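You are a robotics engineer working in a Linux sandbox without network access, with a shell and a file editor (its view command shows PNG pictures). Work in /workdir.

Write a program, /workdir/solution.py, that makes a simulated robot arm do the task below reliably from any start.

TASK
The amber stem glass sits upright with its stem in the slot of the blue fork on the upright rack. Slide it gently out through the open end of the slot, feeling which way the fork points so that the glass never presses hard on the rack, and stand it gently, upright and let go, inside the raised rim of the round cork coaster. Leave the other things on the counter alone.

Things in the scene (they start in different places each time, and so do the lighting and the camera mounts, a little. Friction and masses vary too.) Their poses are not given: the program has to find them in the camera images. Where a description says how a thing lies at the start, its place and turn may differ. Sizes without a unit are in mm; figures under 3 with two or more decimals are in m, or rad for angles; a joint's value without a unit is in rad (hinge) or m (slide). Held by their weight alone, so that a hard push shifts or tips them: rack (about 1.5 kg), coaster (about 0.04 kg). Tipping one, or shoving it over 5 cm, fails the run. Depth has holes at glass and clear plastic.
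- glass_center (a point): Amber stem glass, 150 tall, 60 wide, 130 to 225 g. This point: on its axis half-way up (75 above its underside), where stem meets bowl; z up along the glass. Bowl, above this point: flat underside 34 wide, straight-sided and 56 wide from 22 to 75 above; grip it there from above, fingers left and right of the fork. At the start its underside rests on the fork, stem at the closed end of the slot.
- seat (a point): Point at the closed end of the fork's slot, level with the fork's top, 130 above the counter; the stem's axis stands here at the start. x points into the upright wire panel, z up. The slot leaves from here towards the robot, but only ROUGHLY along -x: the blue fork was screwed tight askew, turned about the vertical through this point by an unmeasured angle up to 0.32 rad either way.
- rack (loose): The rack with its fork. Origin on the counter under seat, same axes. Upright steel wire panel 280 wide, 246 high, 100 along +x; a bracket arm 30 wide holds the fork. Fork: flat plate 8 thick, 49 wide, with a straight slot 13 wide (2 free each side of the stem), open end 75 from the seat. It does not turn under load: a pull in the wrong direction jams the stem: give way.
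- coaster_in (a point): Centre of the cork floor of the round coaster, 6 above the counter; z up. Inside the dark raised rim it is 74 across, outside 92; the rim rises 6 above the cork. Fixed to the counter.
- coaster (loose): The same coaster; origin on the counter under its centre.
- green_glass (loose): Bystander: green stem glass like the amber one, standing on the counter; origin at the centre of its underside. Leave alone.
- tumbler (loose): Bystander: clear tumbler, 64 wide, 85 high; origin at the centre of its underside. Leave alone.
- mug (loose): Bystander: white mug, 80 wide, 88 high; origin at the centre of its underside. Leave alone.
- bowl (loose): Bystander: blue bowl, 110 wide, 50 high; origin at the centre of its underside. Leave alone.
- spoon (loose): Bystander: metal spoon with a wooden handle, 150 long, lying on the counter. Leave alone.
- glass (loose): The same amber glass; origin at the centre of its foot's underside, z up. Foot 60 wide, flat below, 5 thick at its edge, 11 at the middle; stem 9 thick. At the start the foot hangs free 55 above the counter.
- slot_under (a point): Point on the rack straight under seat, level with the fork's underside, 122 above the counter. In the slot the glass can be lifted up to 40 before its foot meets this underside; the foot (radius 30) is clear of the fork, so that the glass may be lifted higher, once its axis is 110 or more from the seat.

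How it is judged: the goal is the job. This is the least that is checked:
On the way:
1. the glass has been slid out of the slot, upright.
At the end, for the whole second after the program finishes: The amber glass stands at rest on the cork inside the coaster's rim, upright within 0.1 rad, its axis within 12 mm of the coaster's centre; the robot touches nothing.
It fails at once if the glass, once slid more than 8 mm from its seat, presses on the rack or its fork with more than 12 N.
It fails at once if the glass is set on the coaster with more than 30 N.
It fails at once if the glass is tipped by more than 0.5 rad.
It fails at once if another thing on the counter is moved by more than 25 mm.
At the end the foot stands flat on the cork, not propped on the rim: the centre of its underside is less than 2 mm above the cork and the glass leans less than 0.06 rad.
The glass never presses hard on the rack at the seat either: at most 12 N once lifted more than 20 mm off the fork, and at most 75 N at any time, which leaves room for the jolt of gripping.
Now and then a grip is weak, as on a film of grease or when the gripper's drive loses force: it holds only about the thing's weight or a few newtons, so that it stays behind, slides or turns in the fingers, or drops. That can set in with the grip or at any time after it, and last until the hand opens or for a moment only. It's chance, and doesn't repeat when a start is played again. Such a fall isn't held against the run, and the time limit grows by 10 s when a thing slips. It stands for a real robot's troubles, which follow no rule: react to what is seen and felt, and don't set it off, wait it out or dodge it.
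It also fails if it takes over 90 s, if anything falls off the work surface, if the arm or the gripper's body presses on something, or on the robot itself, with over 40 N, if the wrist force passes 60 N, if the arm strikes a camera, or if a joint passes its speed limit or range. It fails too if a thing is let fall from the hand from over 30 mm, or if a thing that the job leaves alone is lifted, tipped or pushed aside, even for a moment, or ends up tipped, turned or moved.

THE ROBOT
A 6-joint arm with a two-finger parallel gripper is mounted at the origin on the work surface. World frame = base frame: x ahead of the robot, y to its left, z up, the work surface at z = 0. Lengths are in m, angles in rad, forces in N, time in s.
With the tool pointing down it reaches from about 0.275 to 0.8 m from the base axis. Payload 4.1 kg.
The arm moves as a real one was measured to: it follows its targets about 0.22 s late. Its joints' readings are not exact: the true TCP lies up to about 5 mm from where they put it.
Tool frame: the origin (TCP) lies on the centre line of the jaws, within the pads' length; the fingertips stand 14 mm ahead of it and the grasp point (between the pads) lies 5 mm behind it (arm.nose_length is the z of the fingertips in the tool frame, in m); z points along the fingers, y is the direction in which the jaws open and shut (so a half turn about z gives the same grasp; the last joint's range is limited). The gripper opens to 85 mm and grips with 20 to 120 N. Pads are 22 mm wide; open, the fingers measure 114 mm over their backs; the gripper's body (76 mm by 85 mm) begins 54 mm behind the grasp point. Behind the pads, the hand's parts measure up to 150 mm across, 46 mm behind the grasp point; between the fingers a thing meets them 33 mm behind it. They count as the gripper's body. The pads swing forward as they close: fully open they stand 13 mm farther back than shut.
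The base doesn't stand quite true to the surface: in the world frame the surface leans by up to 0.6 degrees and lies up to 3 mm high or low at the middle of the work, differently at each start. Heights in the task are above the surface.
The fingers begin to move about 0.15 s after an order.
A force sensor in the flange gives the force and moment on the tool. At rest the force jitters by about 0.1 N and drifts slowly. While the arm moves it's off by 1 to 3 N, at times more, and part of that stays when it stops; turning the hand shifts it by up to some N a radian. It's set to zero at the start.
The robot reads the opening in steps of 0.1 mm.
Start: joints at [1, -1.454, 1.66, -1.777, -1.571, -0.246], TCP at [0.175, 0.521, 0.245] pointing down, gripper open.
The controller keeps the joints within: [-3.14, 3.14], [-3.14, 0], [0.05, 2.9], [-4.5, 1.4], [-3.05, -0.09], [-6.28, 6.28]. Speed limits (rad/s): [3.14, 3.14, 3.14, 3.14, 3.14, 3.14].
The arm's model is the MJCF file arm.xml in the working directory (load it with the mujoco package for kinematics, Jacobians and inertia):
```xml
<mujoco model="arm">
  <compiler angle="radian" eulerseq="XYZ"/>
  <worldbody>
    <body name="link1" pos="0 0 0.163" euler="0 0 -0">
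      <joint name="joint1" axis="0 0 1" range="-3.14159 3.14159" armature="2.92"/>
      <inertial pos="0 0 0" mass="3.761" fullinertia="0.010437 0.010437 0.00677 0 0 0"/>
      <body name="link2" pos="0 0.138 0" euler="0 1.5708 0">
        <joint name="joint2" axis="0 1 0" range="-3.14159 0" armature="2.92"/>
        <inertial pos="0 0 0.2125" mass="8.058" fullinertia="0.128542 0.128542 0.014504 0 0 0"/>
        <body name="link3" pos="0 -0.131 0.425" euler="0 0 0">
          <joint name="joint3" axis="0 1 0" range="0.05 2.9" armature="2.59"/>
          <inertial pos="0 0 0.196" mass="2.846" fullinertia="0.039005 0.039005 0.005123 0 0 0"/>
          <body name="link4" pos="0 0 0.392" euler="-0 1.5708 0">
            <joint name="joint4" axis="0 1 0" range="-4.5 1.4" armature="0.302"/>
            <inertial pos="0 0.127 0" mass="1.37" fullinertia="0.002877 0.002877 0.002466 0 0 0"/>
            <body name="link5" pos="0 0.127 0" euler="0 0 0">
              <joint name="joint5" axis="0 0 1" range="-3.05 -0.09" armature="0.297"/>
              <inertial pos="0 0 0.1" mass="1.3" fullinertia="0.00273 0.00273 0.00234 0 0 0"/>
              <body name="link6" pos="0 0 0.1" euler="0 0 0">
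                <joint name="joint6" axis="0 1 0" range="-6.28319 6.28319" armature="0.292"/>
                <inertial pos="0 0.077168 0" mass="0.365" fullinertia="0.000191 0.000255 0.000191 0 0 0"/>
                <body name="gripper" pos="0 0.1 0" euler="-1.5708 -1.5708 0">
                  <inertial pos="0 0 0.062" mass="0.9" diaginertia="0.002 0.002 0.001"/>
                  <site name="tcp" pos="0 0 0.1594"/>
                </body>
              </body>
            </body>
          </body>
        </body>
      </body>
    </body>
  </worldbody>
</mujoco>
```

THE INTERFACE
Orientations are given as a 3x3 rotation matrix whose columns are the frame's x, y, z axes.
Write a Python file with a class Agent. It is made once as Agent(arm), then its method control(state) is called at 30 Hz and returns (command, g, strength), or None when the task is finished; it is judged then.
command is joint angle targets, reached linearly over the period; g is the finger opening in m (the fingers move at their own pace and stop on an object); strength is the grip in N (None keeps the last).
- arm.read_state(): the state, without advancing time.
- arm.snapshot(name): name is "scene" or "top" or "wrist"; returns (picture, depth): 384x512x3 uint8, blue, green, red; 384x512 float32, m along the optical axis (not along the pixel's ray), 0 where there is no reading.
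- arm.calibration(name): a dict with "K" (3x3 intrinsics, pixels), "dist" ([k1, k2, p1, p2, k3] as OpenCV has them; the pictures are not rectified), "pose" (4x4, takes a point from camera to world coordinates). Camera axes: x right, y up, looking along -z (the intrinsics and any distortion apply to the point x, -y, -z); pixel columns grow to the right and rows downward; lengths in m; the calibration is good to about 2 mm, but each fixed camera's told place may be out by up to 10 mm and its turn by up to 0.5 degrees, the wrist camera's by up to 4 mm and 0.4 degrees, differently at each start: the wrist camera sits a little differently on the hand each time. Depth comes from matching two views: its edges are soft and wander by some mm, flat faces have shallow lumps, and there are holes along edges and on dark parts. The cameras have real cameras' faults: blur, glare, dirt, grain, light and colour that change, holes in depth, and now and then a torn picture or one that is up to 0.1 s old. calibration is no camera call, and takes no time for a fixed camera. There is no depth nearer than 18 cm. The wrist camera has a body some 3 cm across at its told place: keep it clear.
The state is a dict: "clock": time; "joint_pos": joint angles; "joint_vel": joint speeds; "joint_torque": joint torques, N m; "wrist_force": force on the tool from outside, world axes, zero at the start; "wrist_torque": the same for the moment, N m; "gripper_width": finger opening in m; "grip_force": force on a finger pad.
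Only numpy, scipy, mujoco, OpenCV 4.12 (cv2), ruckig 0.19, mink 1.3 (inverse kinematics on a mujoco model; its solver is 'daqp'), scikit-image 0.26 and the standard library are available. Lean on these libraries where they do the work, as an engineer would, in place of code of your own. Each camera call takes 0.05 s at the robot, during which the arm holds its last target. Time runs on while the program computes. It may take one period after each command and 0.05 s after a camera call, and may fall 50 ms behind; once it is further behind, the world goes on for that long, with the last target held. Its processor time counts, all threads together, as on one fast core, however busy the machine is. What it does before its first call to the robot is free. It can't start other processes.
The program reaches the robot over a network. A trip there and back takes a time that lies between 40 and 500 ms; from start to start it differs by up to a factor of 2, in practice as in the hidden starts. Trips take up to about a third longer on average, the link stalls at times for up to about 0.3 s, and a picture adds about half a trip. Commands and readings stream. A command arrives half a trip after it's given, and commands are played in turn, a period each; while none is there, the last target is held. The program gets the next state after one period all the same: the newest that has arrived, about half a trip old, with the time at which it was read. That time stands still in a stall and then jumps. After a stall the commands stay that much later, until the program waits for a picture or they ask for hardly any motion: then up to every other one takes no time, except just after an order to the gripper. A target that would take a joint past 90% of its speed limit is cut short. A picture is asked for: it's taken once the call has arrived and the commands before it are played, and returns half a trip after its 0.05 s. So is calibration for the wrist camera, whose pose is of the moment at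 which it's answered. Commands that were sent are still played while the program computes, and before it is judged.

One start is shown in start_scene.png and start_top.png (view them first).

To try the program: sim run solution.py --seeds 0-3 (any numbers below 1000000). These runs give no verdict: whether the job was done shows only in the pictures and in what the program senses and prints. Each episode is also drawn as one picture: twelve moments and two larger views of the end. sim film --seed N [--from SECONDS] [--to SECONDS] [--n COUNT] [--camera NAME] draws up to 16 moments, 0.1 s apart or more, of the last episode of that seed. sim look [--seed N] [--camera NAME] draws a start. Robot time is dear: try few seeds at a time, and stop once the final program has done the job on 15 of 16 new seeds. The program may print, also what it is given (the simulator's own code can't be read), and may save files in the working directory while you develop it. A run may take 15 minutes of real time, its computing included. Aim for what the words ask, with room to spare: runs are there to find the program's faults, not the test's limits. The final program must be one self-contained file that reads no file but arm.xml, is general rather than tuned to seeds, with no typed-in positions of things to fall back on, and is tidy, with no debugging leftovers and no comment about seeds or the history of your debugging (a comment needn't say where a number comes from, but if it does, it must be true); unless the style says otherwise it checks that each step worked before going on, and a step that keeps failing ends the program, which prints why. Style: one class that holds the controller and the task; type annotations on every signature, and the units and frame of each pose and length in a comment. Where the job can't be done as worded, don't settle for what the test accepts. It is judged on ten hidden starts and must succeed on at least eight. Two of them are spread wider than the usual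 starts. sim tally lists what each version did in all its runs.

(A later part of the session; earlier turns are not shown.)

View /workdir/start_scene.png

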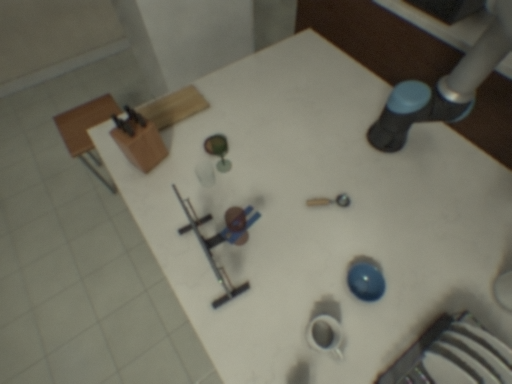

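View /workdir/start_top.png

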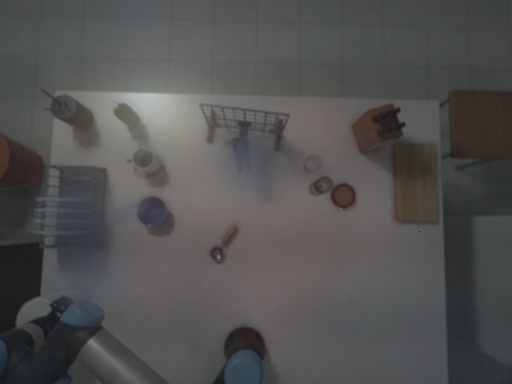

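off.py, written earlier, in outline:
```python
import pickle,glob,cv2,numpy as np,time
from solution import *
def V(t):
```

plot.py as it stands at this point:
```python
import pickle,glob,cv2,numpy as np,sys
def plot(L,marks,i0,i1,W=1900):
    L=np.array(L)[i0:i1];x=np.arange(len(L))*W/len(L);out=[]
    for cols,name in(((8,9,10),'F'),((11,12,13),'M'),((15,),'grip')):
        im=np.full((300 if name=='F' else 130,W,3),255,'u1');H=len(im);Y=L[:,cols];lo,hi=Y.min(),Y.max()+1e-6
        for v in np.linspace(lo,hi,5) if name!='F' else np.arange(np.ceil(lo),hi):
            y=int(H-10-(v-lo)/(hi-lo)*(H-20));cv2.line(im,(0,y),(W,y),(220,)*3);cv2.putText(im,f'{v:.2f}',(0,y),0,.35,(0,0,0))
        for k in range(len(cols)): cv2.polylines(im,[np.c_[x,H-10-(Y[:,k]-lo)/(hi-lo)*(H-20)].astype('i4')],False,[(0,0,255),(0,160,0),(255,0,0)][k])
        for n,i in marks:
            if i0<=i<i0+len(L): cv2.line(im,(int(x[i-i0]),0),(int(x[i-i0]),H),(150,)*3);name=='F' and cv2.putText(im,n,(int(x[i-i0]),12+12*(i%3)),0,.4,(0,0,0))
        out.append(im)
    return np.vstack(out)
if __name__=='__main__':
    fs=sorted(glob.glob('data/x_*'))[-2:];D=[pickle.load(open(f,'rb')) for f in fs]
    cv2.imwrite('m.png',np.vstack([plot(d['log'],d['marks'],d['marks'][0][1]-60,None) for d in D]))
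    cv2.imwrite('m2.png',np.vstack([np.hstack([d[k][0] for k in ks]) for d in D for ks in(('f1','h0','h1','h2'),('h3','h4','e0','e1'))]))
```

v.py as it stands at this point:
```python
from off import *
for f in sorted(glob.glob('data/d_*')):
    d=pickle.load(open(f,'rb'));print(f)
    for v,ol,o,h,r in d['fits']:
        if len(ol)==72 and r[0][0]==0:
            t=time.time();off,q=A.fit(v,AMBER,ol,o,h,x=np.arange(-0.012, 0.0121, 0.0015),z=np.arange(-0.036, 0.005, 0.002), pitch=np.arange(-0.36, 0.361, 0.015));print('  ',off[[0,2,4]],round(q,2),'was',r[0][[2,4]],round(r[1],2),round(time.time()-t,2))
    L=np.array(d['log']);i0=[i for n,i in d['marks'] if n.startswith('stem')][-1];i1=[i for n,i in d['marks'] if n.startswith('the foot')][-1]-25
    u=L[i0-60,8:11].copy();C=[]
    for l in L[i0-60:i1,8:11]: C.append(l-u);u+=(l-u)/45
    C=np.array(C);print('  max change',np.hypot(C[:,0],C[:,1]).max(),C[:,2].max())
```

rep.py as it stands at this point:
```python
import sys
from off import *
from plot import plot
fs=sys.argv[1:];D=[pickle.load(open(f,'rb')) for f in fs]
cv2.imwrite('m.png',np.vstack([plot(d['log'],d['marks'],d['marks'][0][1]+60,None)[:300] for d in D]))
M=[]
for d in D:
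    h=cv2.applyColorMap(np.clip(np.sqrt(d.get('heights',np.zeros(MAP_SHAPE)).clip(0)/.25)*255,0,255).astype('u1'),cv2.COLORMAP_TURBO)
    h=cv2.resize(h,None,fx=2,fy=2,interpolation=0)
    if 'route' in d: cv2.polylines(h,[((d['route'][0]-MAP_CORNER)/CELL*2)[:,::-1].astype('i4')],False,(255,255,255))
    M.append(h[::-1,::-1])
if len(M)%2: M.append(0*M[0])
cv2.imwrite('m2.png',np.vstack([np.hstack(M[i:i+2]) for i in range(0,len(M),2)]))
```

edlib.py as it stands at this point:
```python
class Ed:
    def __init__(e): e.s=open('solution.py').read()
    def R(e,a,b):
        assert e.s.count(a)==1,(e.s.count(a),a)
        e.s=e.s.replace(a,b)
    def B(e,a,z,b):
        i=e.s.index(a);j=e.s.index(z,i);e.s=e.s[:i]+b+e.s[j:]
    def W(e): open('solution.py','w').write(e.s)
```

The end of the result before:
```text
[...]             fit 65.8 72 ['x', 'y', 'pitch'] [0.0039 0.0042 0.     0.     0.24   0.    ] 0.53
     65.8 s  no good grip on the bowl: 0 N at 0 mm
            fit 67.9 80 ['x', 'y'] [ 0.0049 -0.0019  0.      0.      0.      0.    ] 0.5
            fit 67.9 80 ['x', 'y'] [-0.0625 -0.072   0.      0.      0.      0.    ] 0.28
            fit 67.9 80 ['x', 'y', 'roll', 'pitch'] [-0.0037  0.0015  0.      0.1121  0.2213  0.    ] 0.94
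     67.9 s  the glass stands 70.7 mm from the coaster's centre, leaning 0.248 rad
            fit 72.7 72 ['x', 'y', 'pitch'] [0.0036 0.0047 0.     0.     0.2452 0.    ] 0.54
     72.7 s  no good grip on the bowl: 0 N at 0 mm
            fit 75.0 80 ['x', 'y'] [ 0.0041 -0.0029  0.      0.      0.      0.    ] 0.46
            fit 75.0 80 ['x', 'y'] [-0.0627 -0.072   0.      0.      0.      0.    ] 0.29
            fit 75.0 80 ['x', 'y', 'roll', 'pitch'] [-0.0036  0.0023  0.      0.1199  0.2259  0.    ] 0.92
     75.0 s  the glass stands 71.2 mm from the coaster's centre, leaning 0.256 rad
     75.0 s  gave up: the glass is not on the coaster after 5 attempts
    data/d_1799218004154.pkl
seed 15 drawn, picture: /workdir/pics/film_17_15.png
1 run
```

```bash
cd /workdir; sim film --seed 14 --from 37 --to 39 --n 12; sim film --seed 15 --from 38.5 --to 54 --n 16 --camera wrist; cat > v.py <<'E'
from off import *
from plot import plot
D=[pickle.load(open(f,'rb')) for f in sorted(glob.glob('data/d_*'))[-3:]]
cv2.imwrite('m.png',np.vstack([np.delete(plot(d['log'],d['marks'],d['marks'][0][1]+60,None),np.s_[300:430],0) for d in D]))
E
python v.py; python - <<'E'
import subprocess,glob,shutil
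shutil.copy('/workdir/m.png','/workdir/m3.png')
E
python rep.py $(ls data/d_* | tail -4); ls -t pics | head -3
```

View /workdir/m3.png

View /workdir/m2.png

View /workdir/pics/film_16_14.png

```text
picture: /workdir/pics/part_0_14.png
picture: /workdir/pics/part_1_15.png
part_1_15.png
part_0_14.png
film_17_15.png
```

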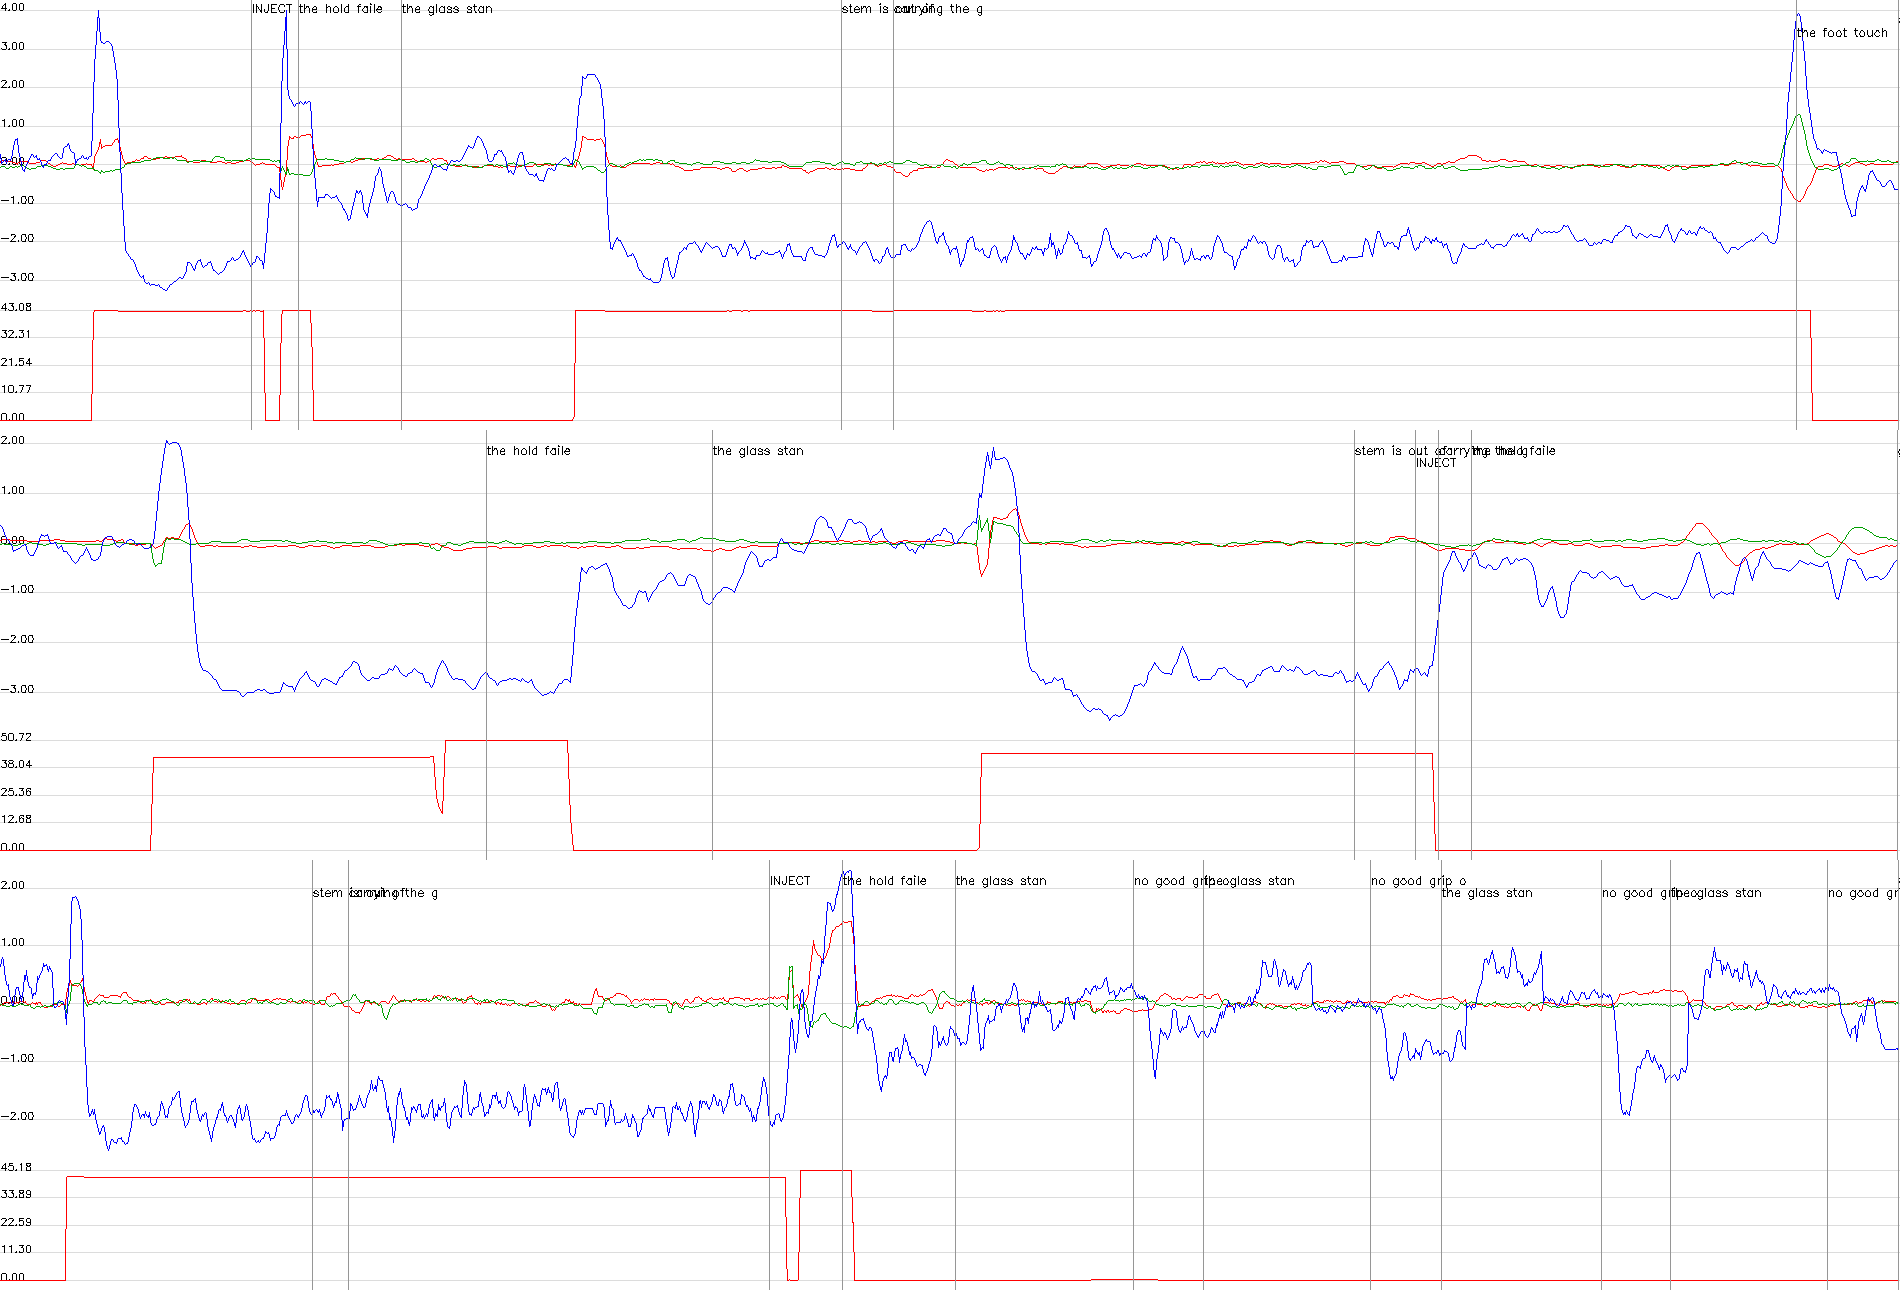

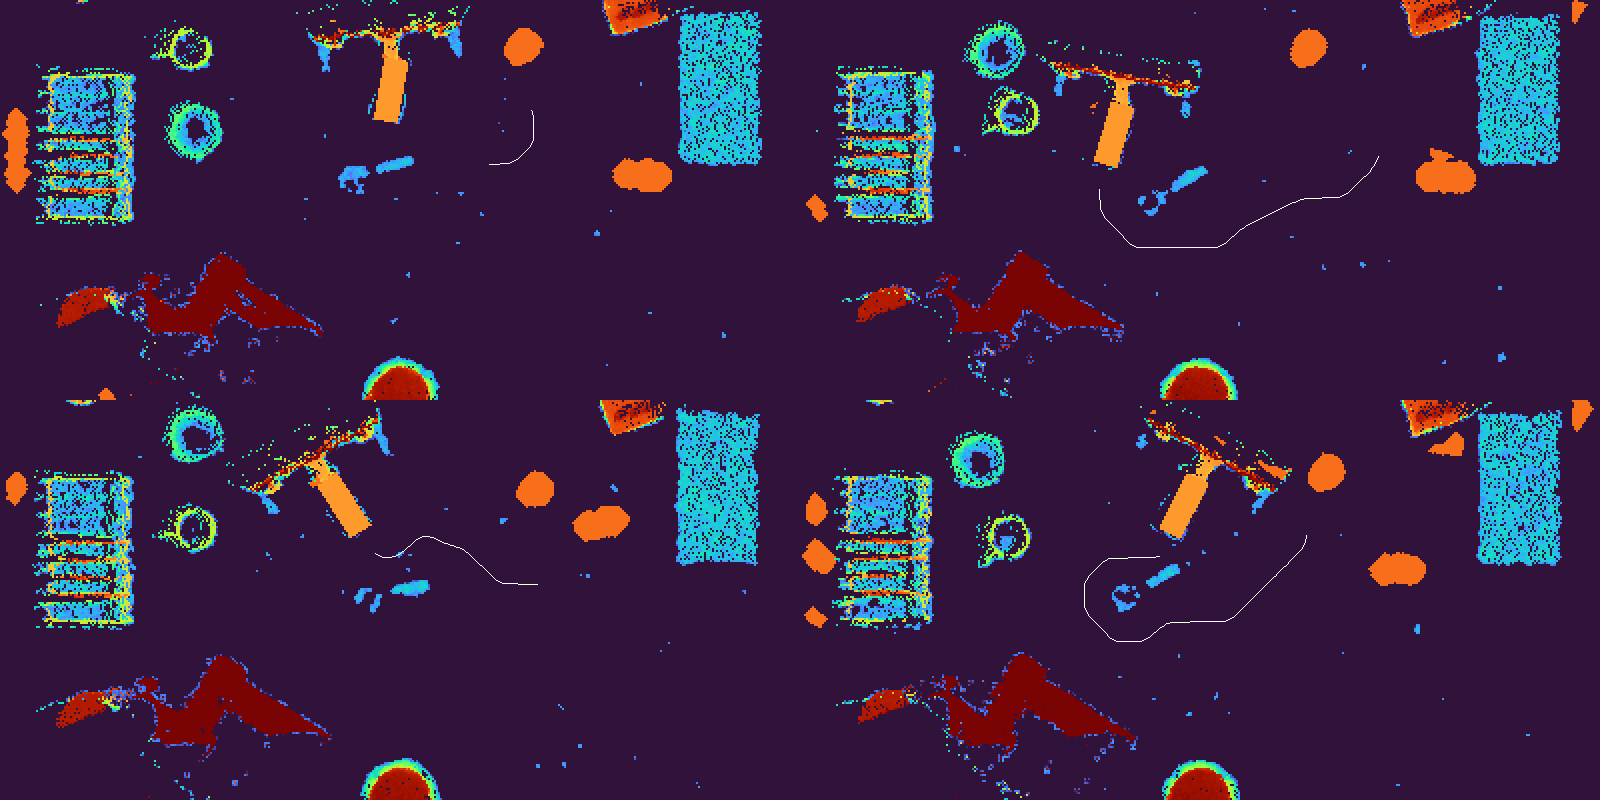

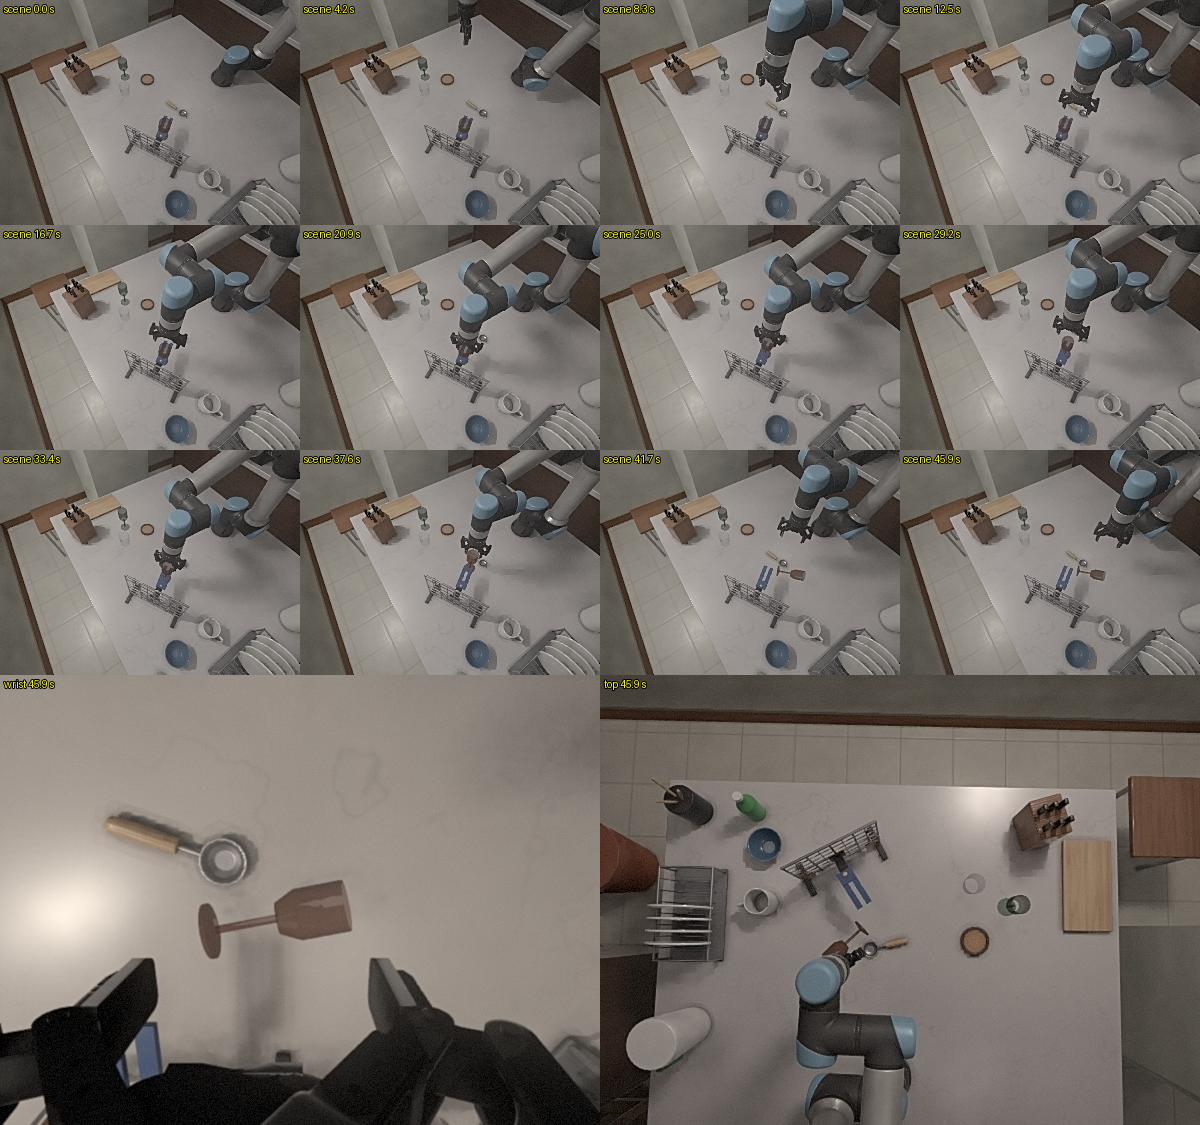

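View /workdir/pics/part_0_14.png

View /workdir/pics/part_1_15.png

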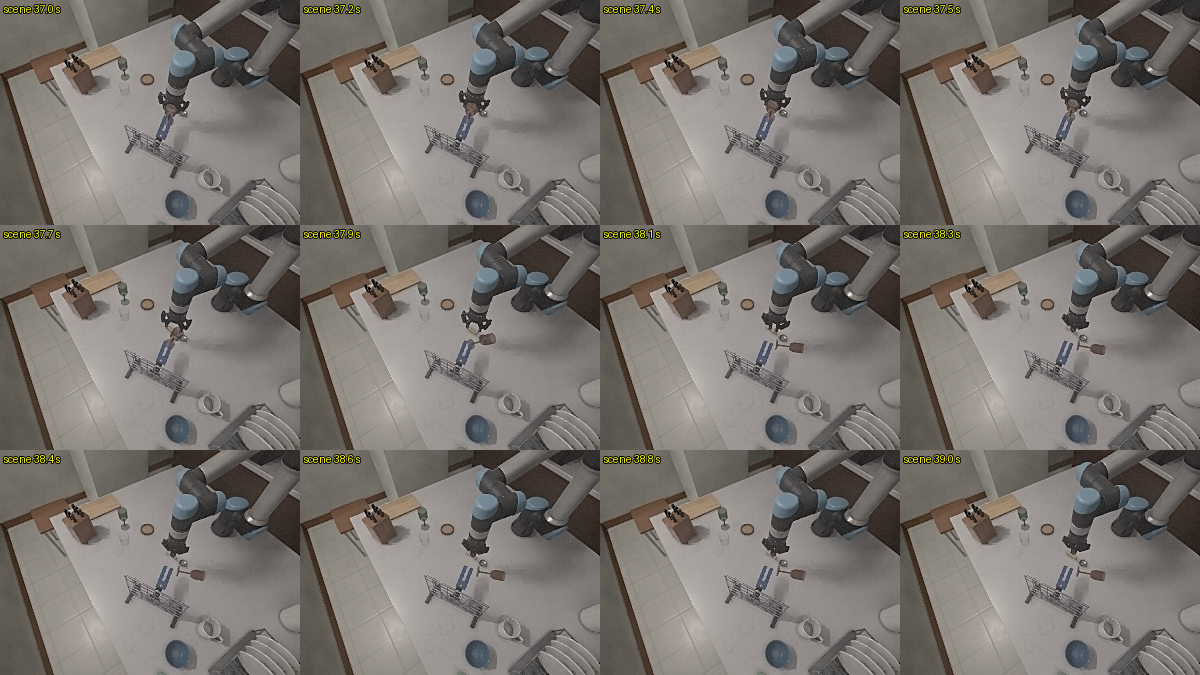

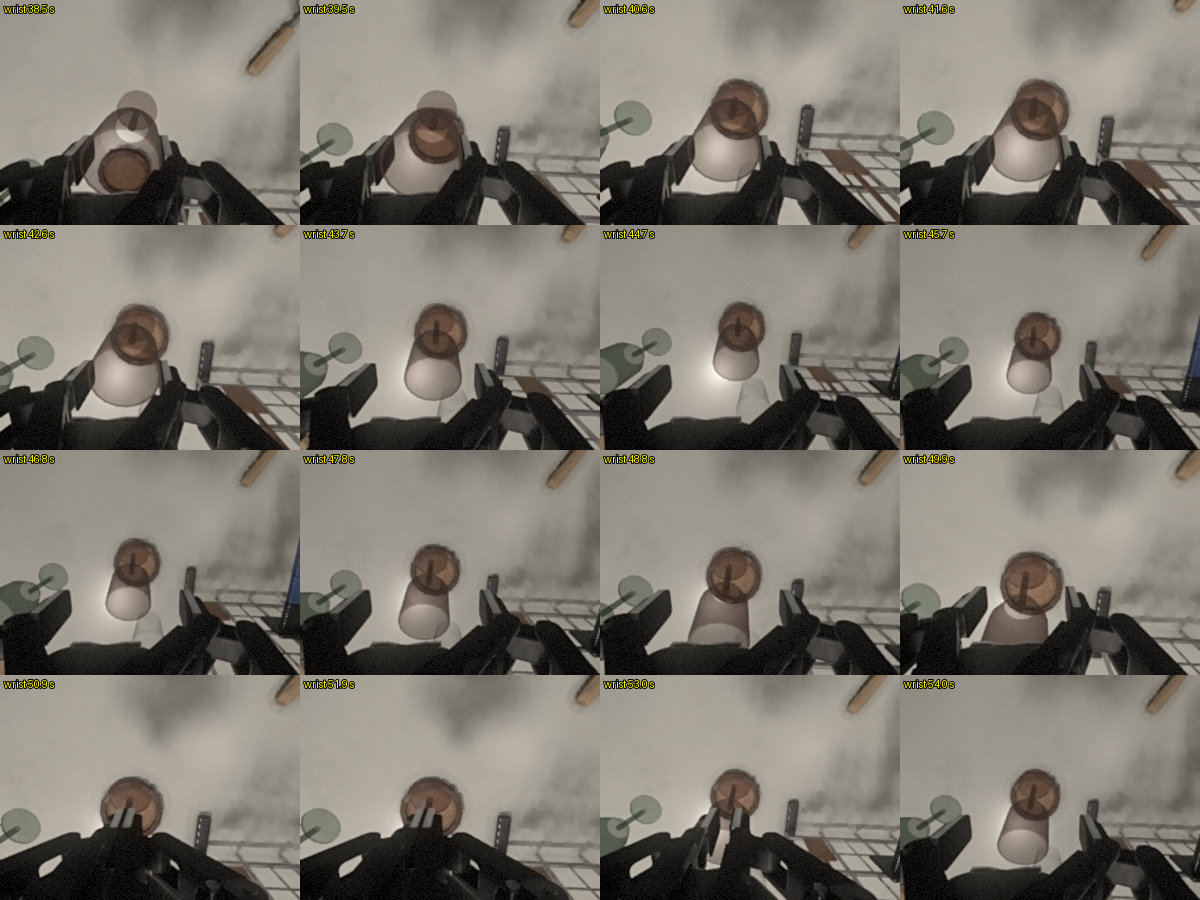

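```bash
cd /workdir; cat > v.py <<'E'
from off import *
d=pickle.load(open(sorted(glob.glob('data/d_*'))[-1],'rb'));print(d['self'])
F=[f for f in d['fits'] if len(f[1])==80][2:]
for f in F[:9]: print(f[2],f[3],f[4],f[0]['pose'][:3,3])
im=[draw(*f[:4],f[4][0]) for f in F[:8]]
cv2.imwrite('m.png',np.vstack([np.hstack(im[:4]),np.hstack(im[4:])]))
E
python v.py
```

View /workdir/m.png

```text
{'seat': array([ 0.5975,  0.0244, -0.0022]), 'coaster': array([ 0.5298, -0.2135, -0.0036]), 'slot_yaw': np.float64(2.666580077476671), 'mount': array([[ 0.0013,  0.9657,  0.2596,  0.0659],
       [ 1.    , -0.001 , -0.0015,  0.0189],
       [-0.0012,  0.2596, -0.9657, -0.1288],
       [ 0.    ,  0.    ,  0.    ,  1.    ]])}
[ 0.4888 -0.1963  0.1214] 2.666559681722465 (array([ 0.0069, -0.0098,  0.    ,  0.    ,  0.    ,  0.    ]), 0.8834955096244812) [ 0.4517 -0.1558  0.3469]
[ 0.4888 -0.1963  0.1764] 2.666559681722465 (array([ 0.0091, -0.011 ,  0.    ,  0.    ,  0.    ,  0.    ]), 0.4425729811191559) [ 0.4517 -0.1558  0.3469]
[ 0.4872 -0.1845  0.1215] 2.666559681722465 (array([ 0.0084, -0.0036,  0.    ,  0.    ,  0.    ,  0.    ]), 0.7571164965629578) [ 0.4373 -0.1376  0.347 ]
[ 0.4872 -0.1845  0.1765] 2.666559681722465 (array([-0.003 ,  0.0043,  0.    ,  0.    ,  0.    ,  0.    ]), 0.33225446939468384) [ 0.4373 -0.1376  0.347 ]
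[ 0.4814 -0.1775  0.1215] 2.666559681722465 (array([-0.0011,  0.002 ,  0.    ,  0.123 ,  0.1212,  0.    ]), 0.9223865270614624) [ 0.4373 -0.1376  0.347 ]
[ 0.4815 -0.1797  0.1215] 2.666559681722465 (array([ 0.0107, -0.0041,  0.    ,  0.    ,  0.    ,  0.    ]), 0.5144192576408386) [ 0.4316 -0.1328  0.3203]
[ 0.4815 -0.1797  0.1765] 2.666559681722465 (array([-0.0353, -0.0442,  0.    ,  0.    ,  0.    ,  0.    ]), 0.3102796971797943) [ 0.4316 -0.1328  0.3203]
[ 0.4738 -0.1711  0.1215] 2.666559681722465 (array([-0.0035,  0.0012,  0.    ,  0.0988,  0.184 ,  0.    ]), 0.9340144991874695) [ 0.4316 -0.1328  0.3203]
[ 0.4764 -0.1738  0.1215] 2.666559681722465 (array([ 0.0066, -0.0026,  0.    ,  0.    ,  0.    ,  0.    ]), 0.5025965571403503) [ 0.4265 -0.1269  0.3203]
```

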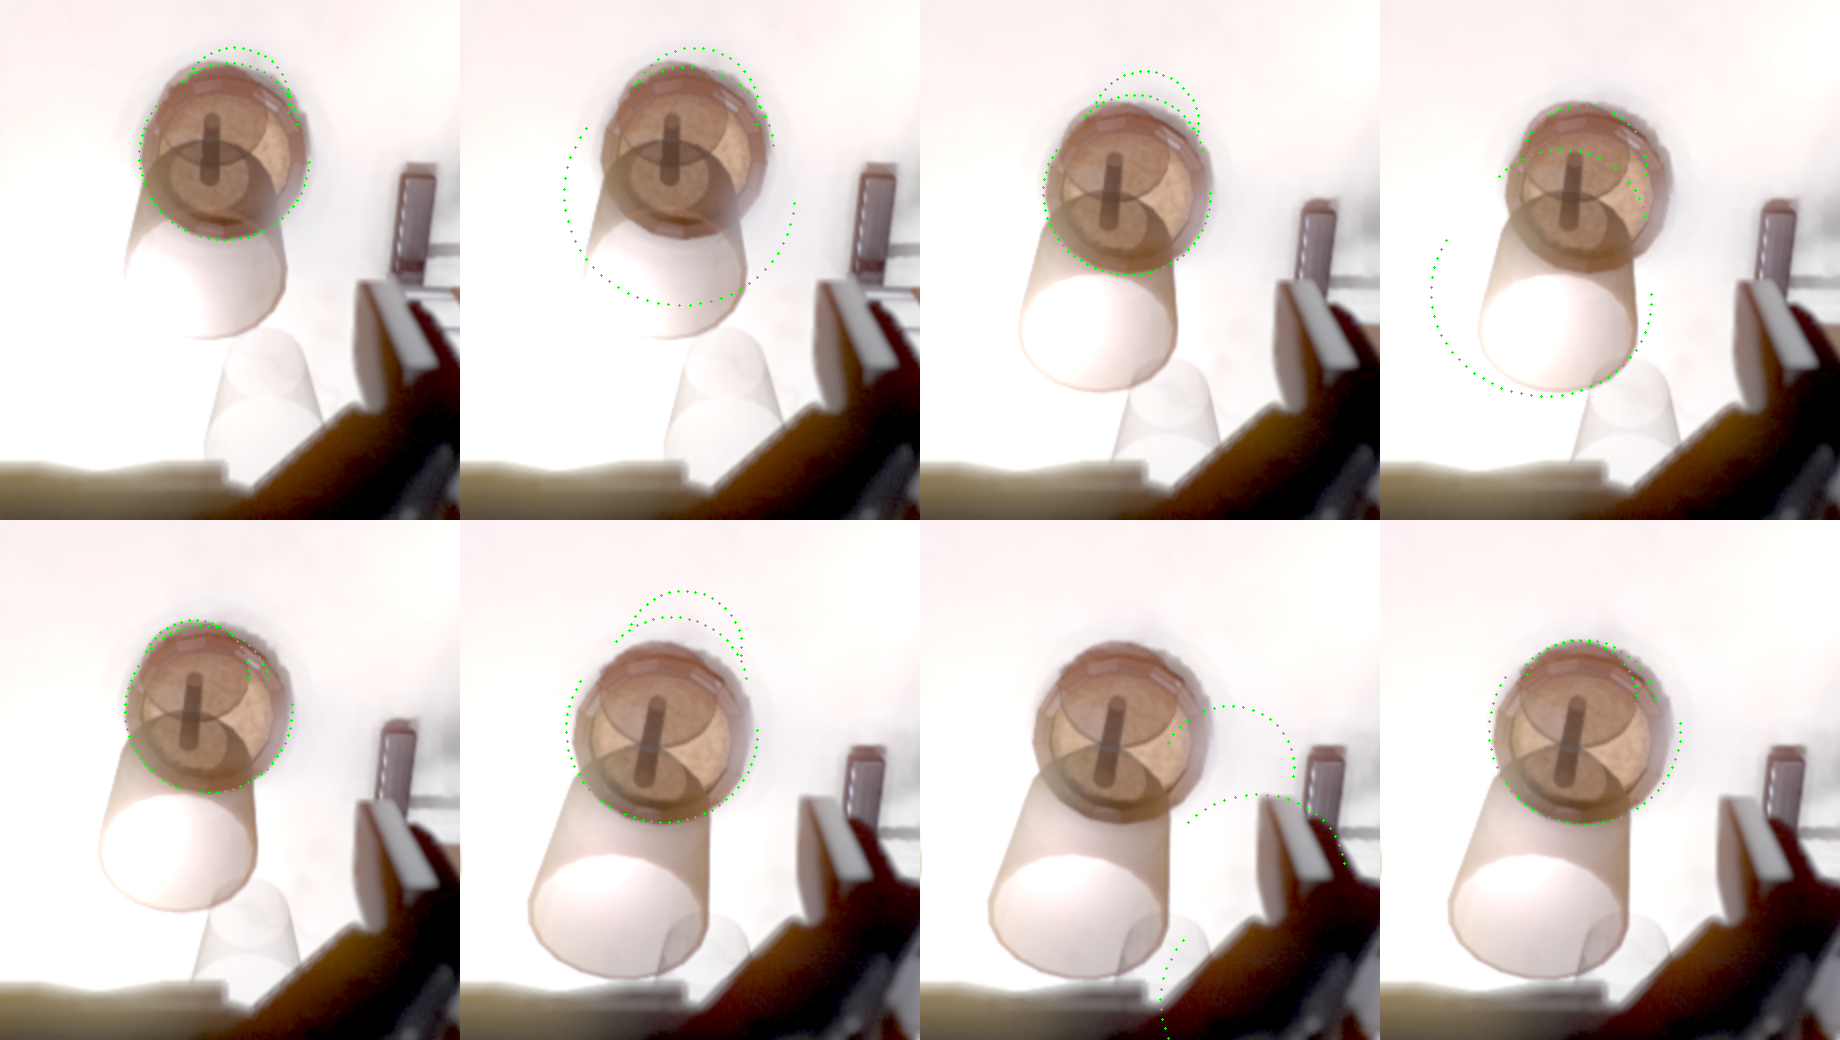

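```bash
cd /workdir; cat > ed.py <<'E'
from edlib import Ed
e=Ed()
e.B('    def find_glass','    def grip(','''    def find_glass(self, guess: np.ndarray) -> Steps:
        """Find the standing glass near a guess (world, m), and the coaster if it is close by.

        Returns the point at the foot's level under the bowl (world, m) and the lean (rad).
        """
        for _ in range(4):
            view = yield from self.look()
            yaw = self.target[3]
            if np.linalg.norm(guess[:2] - self.coaster[:2]) < COASTER_RADIUS + FOOT_RADIUS:
                span = np.arange(-0.02, 0.021, 0.002)
                offset, quality = self.fit(view, OPAQUE, self.coaster_outline(), self.coaster, 0.0,
                                           x=span, y=span)
                if quality > GOOD_FIT:
                    self.coaster += offset[:3]
            foot = self.find_rim(view, guess, yaw)
            if foot is None:
                continue
            guess, place = foot, foot + (0, 0, GRIP_HEIGHT)
            if np.linalg.norm(place[:2] - self.target[:2]) > 0.02:
                yield from self.move([*place[:2], max(self.target[2], place[2] + HOVER), yaw], 0.2)
                continue
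            span, tilts = np.arange(-0.006, 0.0061, 0.002), np.arange(-0.24, 0.241, 0.025)
            outline = self.glass_outline(view, place, yaw, "rim front", "rim back", "body")
            offset, quality = self.fit(view, AMBER, outline, place, yaw,
                                       x=span, y=span, roll=tilts, pitch=tilts)
            if quality > GOOD_FIT:
                return foot + self.turn(yaw) @ offset[:3], float(np.hypot(offset[3], offset[4]))
        raise RuntimeError("the glass is not seen standing where it left the hand")

    def find_rim(self, view: View, guess: np.ndarray, yaw: float) -> Optional[np.ndarray]:
        """The foot (world, m) under the rim seen near a guess, on counter, cork or fork."""
        span = np.arange(-0.07, 0.071, 0.002)
        best, best_quality = None, 0.8 * GOOD_FIT
        for height in (0.0, CORK_HEIGHT, HANG_HEIGHT):
            origin = np.array([*guess[:2], self.counter_z(guess) + height + GRIP_HEIGHT])
            outline = self.glass_outline(view, origin, yaw, "rim front", "rim back")
            offset, quality = self.fit(view, AMBER, outline, origin, yaw, x=span, y=span)
            foot = origin + self.turn(yaw) @ offset[:3] - (0, 0, GRIP_HEIGHT)
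            to_coaster = np.linalg.norm(foot[:2] - self.coaster[:2])
            supported = {0.0: to_coaster > COASTER_RADIUS - 0.004,
                         CORK_HEIGHT: to_coaster < COASTER_RADIUS + FOOT_RADIUS,
                         HANG_HEIGHT: self.over_fork(foot)}[height]
            if supported and quality > best_quality:
                best, best_quality = foot, quality
        return best

''')
e.R('self.glass_outline(view, origin, hand[3], in_hand=True)','self.glass_outline(view, origin, hand[3], "rim front", "base", "body")')
e.B('    def glass_outline','    # ------------------------------------------------------------------ motion and touch','''    def glass_outline(self, view: View, origin: np.ndarray, heading: float,
                      *parts: str) -> np.ndarray:
        """The named edges of the glass, seen from above and to one side, from its grip point.

        That point is taken to be near an origin (world, m); x lies along a heading (rad).
        """
        camera = self.turn(heading).T @ (view["pose"][:3, 3] - origin)
        front = np.arctan2(camera[1], camera[0])
        back = front + np.pi
        arcs = {
            "rim front": [self.arc(BOWL_RADIUS - 0.002, GLASS_HEIGHT, front - 1.0, front + 1.0,
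                                   16, bright_outside=False)],
            "rim back": [self.arc(BOWL_RADIUS, GLASS_HEIGHT, back - 1.9, back + 1.9, 32)],
            "base": [self.arc(BOWL_BASE_RADIUS, BOWL_BASE_HEIGHT, back - 1.0, back + 1.0,
                              16, bright_outside=False)],
            "body": [self.arc(BOWL_RADIUS, SHOULDER_HEIGHT, front - 1.1, front + 1.1, 20),
                     self.arc(FOOT_RADIUS, 0.003, front - 1.4, front + 1.4, 20)]}
        outline = np.vstack([arc for part in parts for arc in arcs[part]])
        outline[:, 2] -= GRIP_HEIGHT
        return outline

''')
e.R('''        heights[(heights < 0.02) & (ndimage.uniform_filter(heights, 3) < 0.007)] = 0.0
''','''        patches, _ = ndimage.label(ndimage.uniform_filter(heights, 3) > 0.007)
        noise = (patches == 0) | (np.bincount(patches.ravel())[patches] < 8)
        heights[noise & (heights < 0.02)] = 0.0
''')
e.W()
E
python ed.py; cat > v.py <<'E'
from off import *
for f in sorted(glob.glob('data/d_*')):
    d=pickle.load(open(f,'rb'));A.__dict__.update(d['self']);print(f);last=None
    for v,ol,o,h,r in d['fits'][5:]:
        if len(ol)!=80 or h==0 or (last is not None and (v['pose']==last).all()): continue
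        last=v['pose'];tcp=(v['pose']@np.linalg.inv(A.mount))[:3,3]
        foot=A.find_rim(v,tcp,h)
        if foot is None: print('   none');continue
        place=foot+(0,0,.125);span,tilts=np.arange(-0.006, 0.0061, 0.002), np.arange(-0.24, 0.241, 0.025)
        off,q=A.fit(v,AMBER,A.glass_outline(v,place,h,"rim front", "rim back", "body"),place,h,x=span,y=span,roll=tilts,pitch=tilts)
        sp=np.arange(-.02,.021,.002);c=A.fit(v,OPAQUE,A.coaster_outline(),A.coaster,0,x=sp,y=sp)
        print('  ',foot+A.turn(h)@off[:3]-A.coaster,off[3:5],round(q,2),'hand',np.linalg.norm(foot[:2]-tcp[:2]).round(3),'coaster',c[0][:2],round(c[1],2))
E
python v.py
```

```text
data/d_1799217084343.pkl
   [-0.0014 -0.0005  0.006 ] [-0.0079  0.013 ] 0.94 hand 0.002 coaster [0.0019 0.0004] 0.9
data/d_1799217084406.pkl
   [0.001  0.0002 0.006 ] [ 0.0019 -0.0035] 0.84 hand 0.001 coaster [-0.0017  0.    ] 0.94
data/d_1799217089390.pkl
   [ 0.0014 -0.0005  0.006 ] [ 0.0003 -0.0133] 0.87 hand 0.001 coaster [-0.0007 -0.0011] 0.95
data/d_1799217091660.pkl
   [0.0002 0.0005 0.006 ] [-0.0051 -0.0014] 0.9 hand 0.001 coaster [ 0.0002 -0.0001] 0.93
data/d_1799217303708.pkl
   [0.1079 0.5109 0.0532] [0.0032 0.0096] 0.92 hand 0.011 coaster [ 0.0141 -0.0203] 0.02
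   [-0.0003  0.0002  0.006 ] [-0.0025  0.0067] 0.84 hand 0.001 coaster [0.0003 0.0015] 0.86
data/d_1799217384578.pkl
   [ 0.0014 -0.0012  0.006 ] [0.0019 0.0084] 0.65 hand 0.004 coaster [ 0.0005 -0.002 ] 0.81
data/d_1799217486211.pkl
   [-0.1083  0.0841  0.0001] [-0.0076 -0.0102] 0.99 hand 0.005 coaster [-0.005   0.0025] 0.78
   [-0.1085  0.083   0.0001] [-0.0071 -0.0103] 0.99 hand 0.001 coaster [-0.005   0.0023] 0.83
   [0.0006 0.0002 0.006 ] [-0.0033 -0.0029] 0.87 hand 0.001 coaster [-0.0012  0.0008] 0.88
data/d_1799217768972.pkl
   [0.0246 0.5328 0.0527] [0.0094 0.0091] 0.8 hand 0.005 coaster [ 0.0255 -0.0275] 0.11
   [-0.0009  0.0001  0.006 ] [0.0021 0.012 ] 0.65 hand 0.001 coaster [ 0.0003 -0.0023] 0.8
data/d_1799217865682.pkl
   [0.1343 0.3702 0.0534] [0.0029 0.0049] 0.88 hand 0.001 coaster [-0.0039  0.    ] 0.02
   none
   none
   none
   none
data/d_1799218004154.pkl
   [-0.0161  0.0067  0.006 ] [ 0.0425 -0.2265] 0.84 hand 0.015 coaster [-0.0186  0.0094] 0.74
   [-0.016   0.0062  0.0061] [ 0.0382 -0.2337] 1.0 hand 0.036 coaster [-0.0192  0.0102] 0.77
   [-0.0161  0.006   0.0061] [-0.0089 -0.2453] 0.99 hand 0.043 coaster [-0.0192  0.0098] 0.73
   none
   none
   none
```

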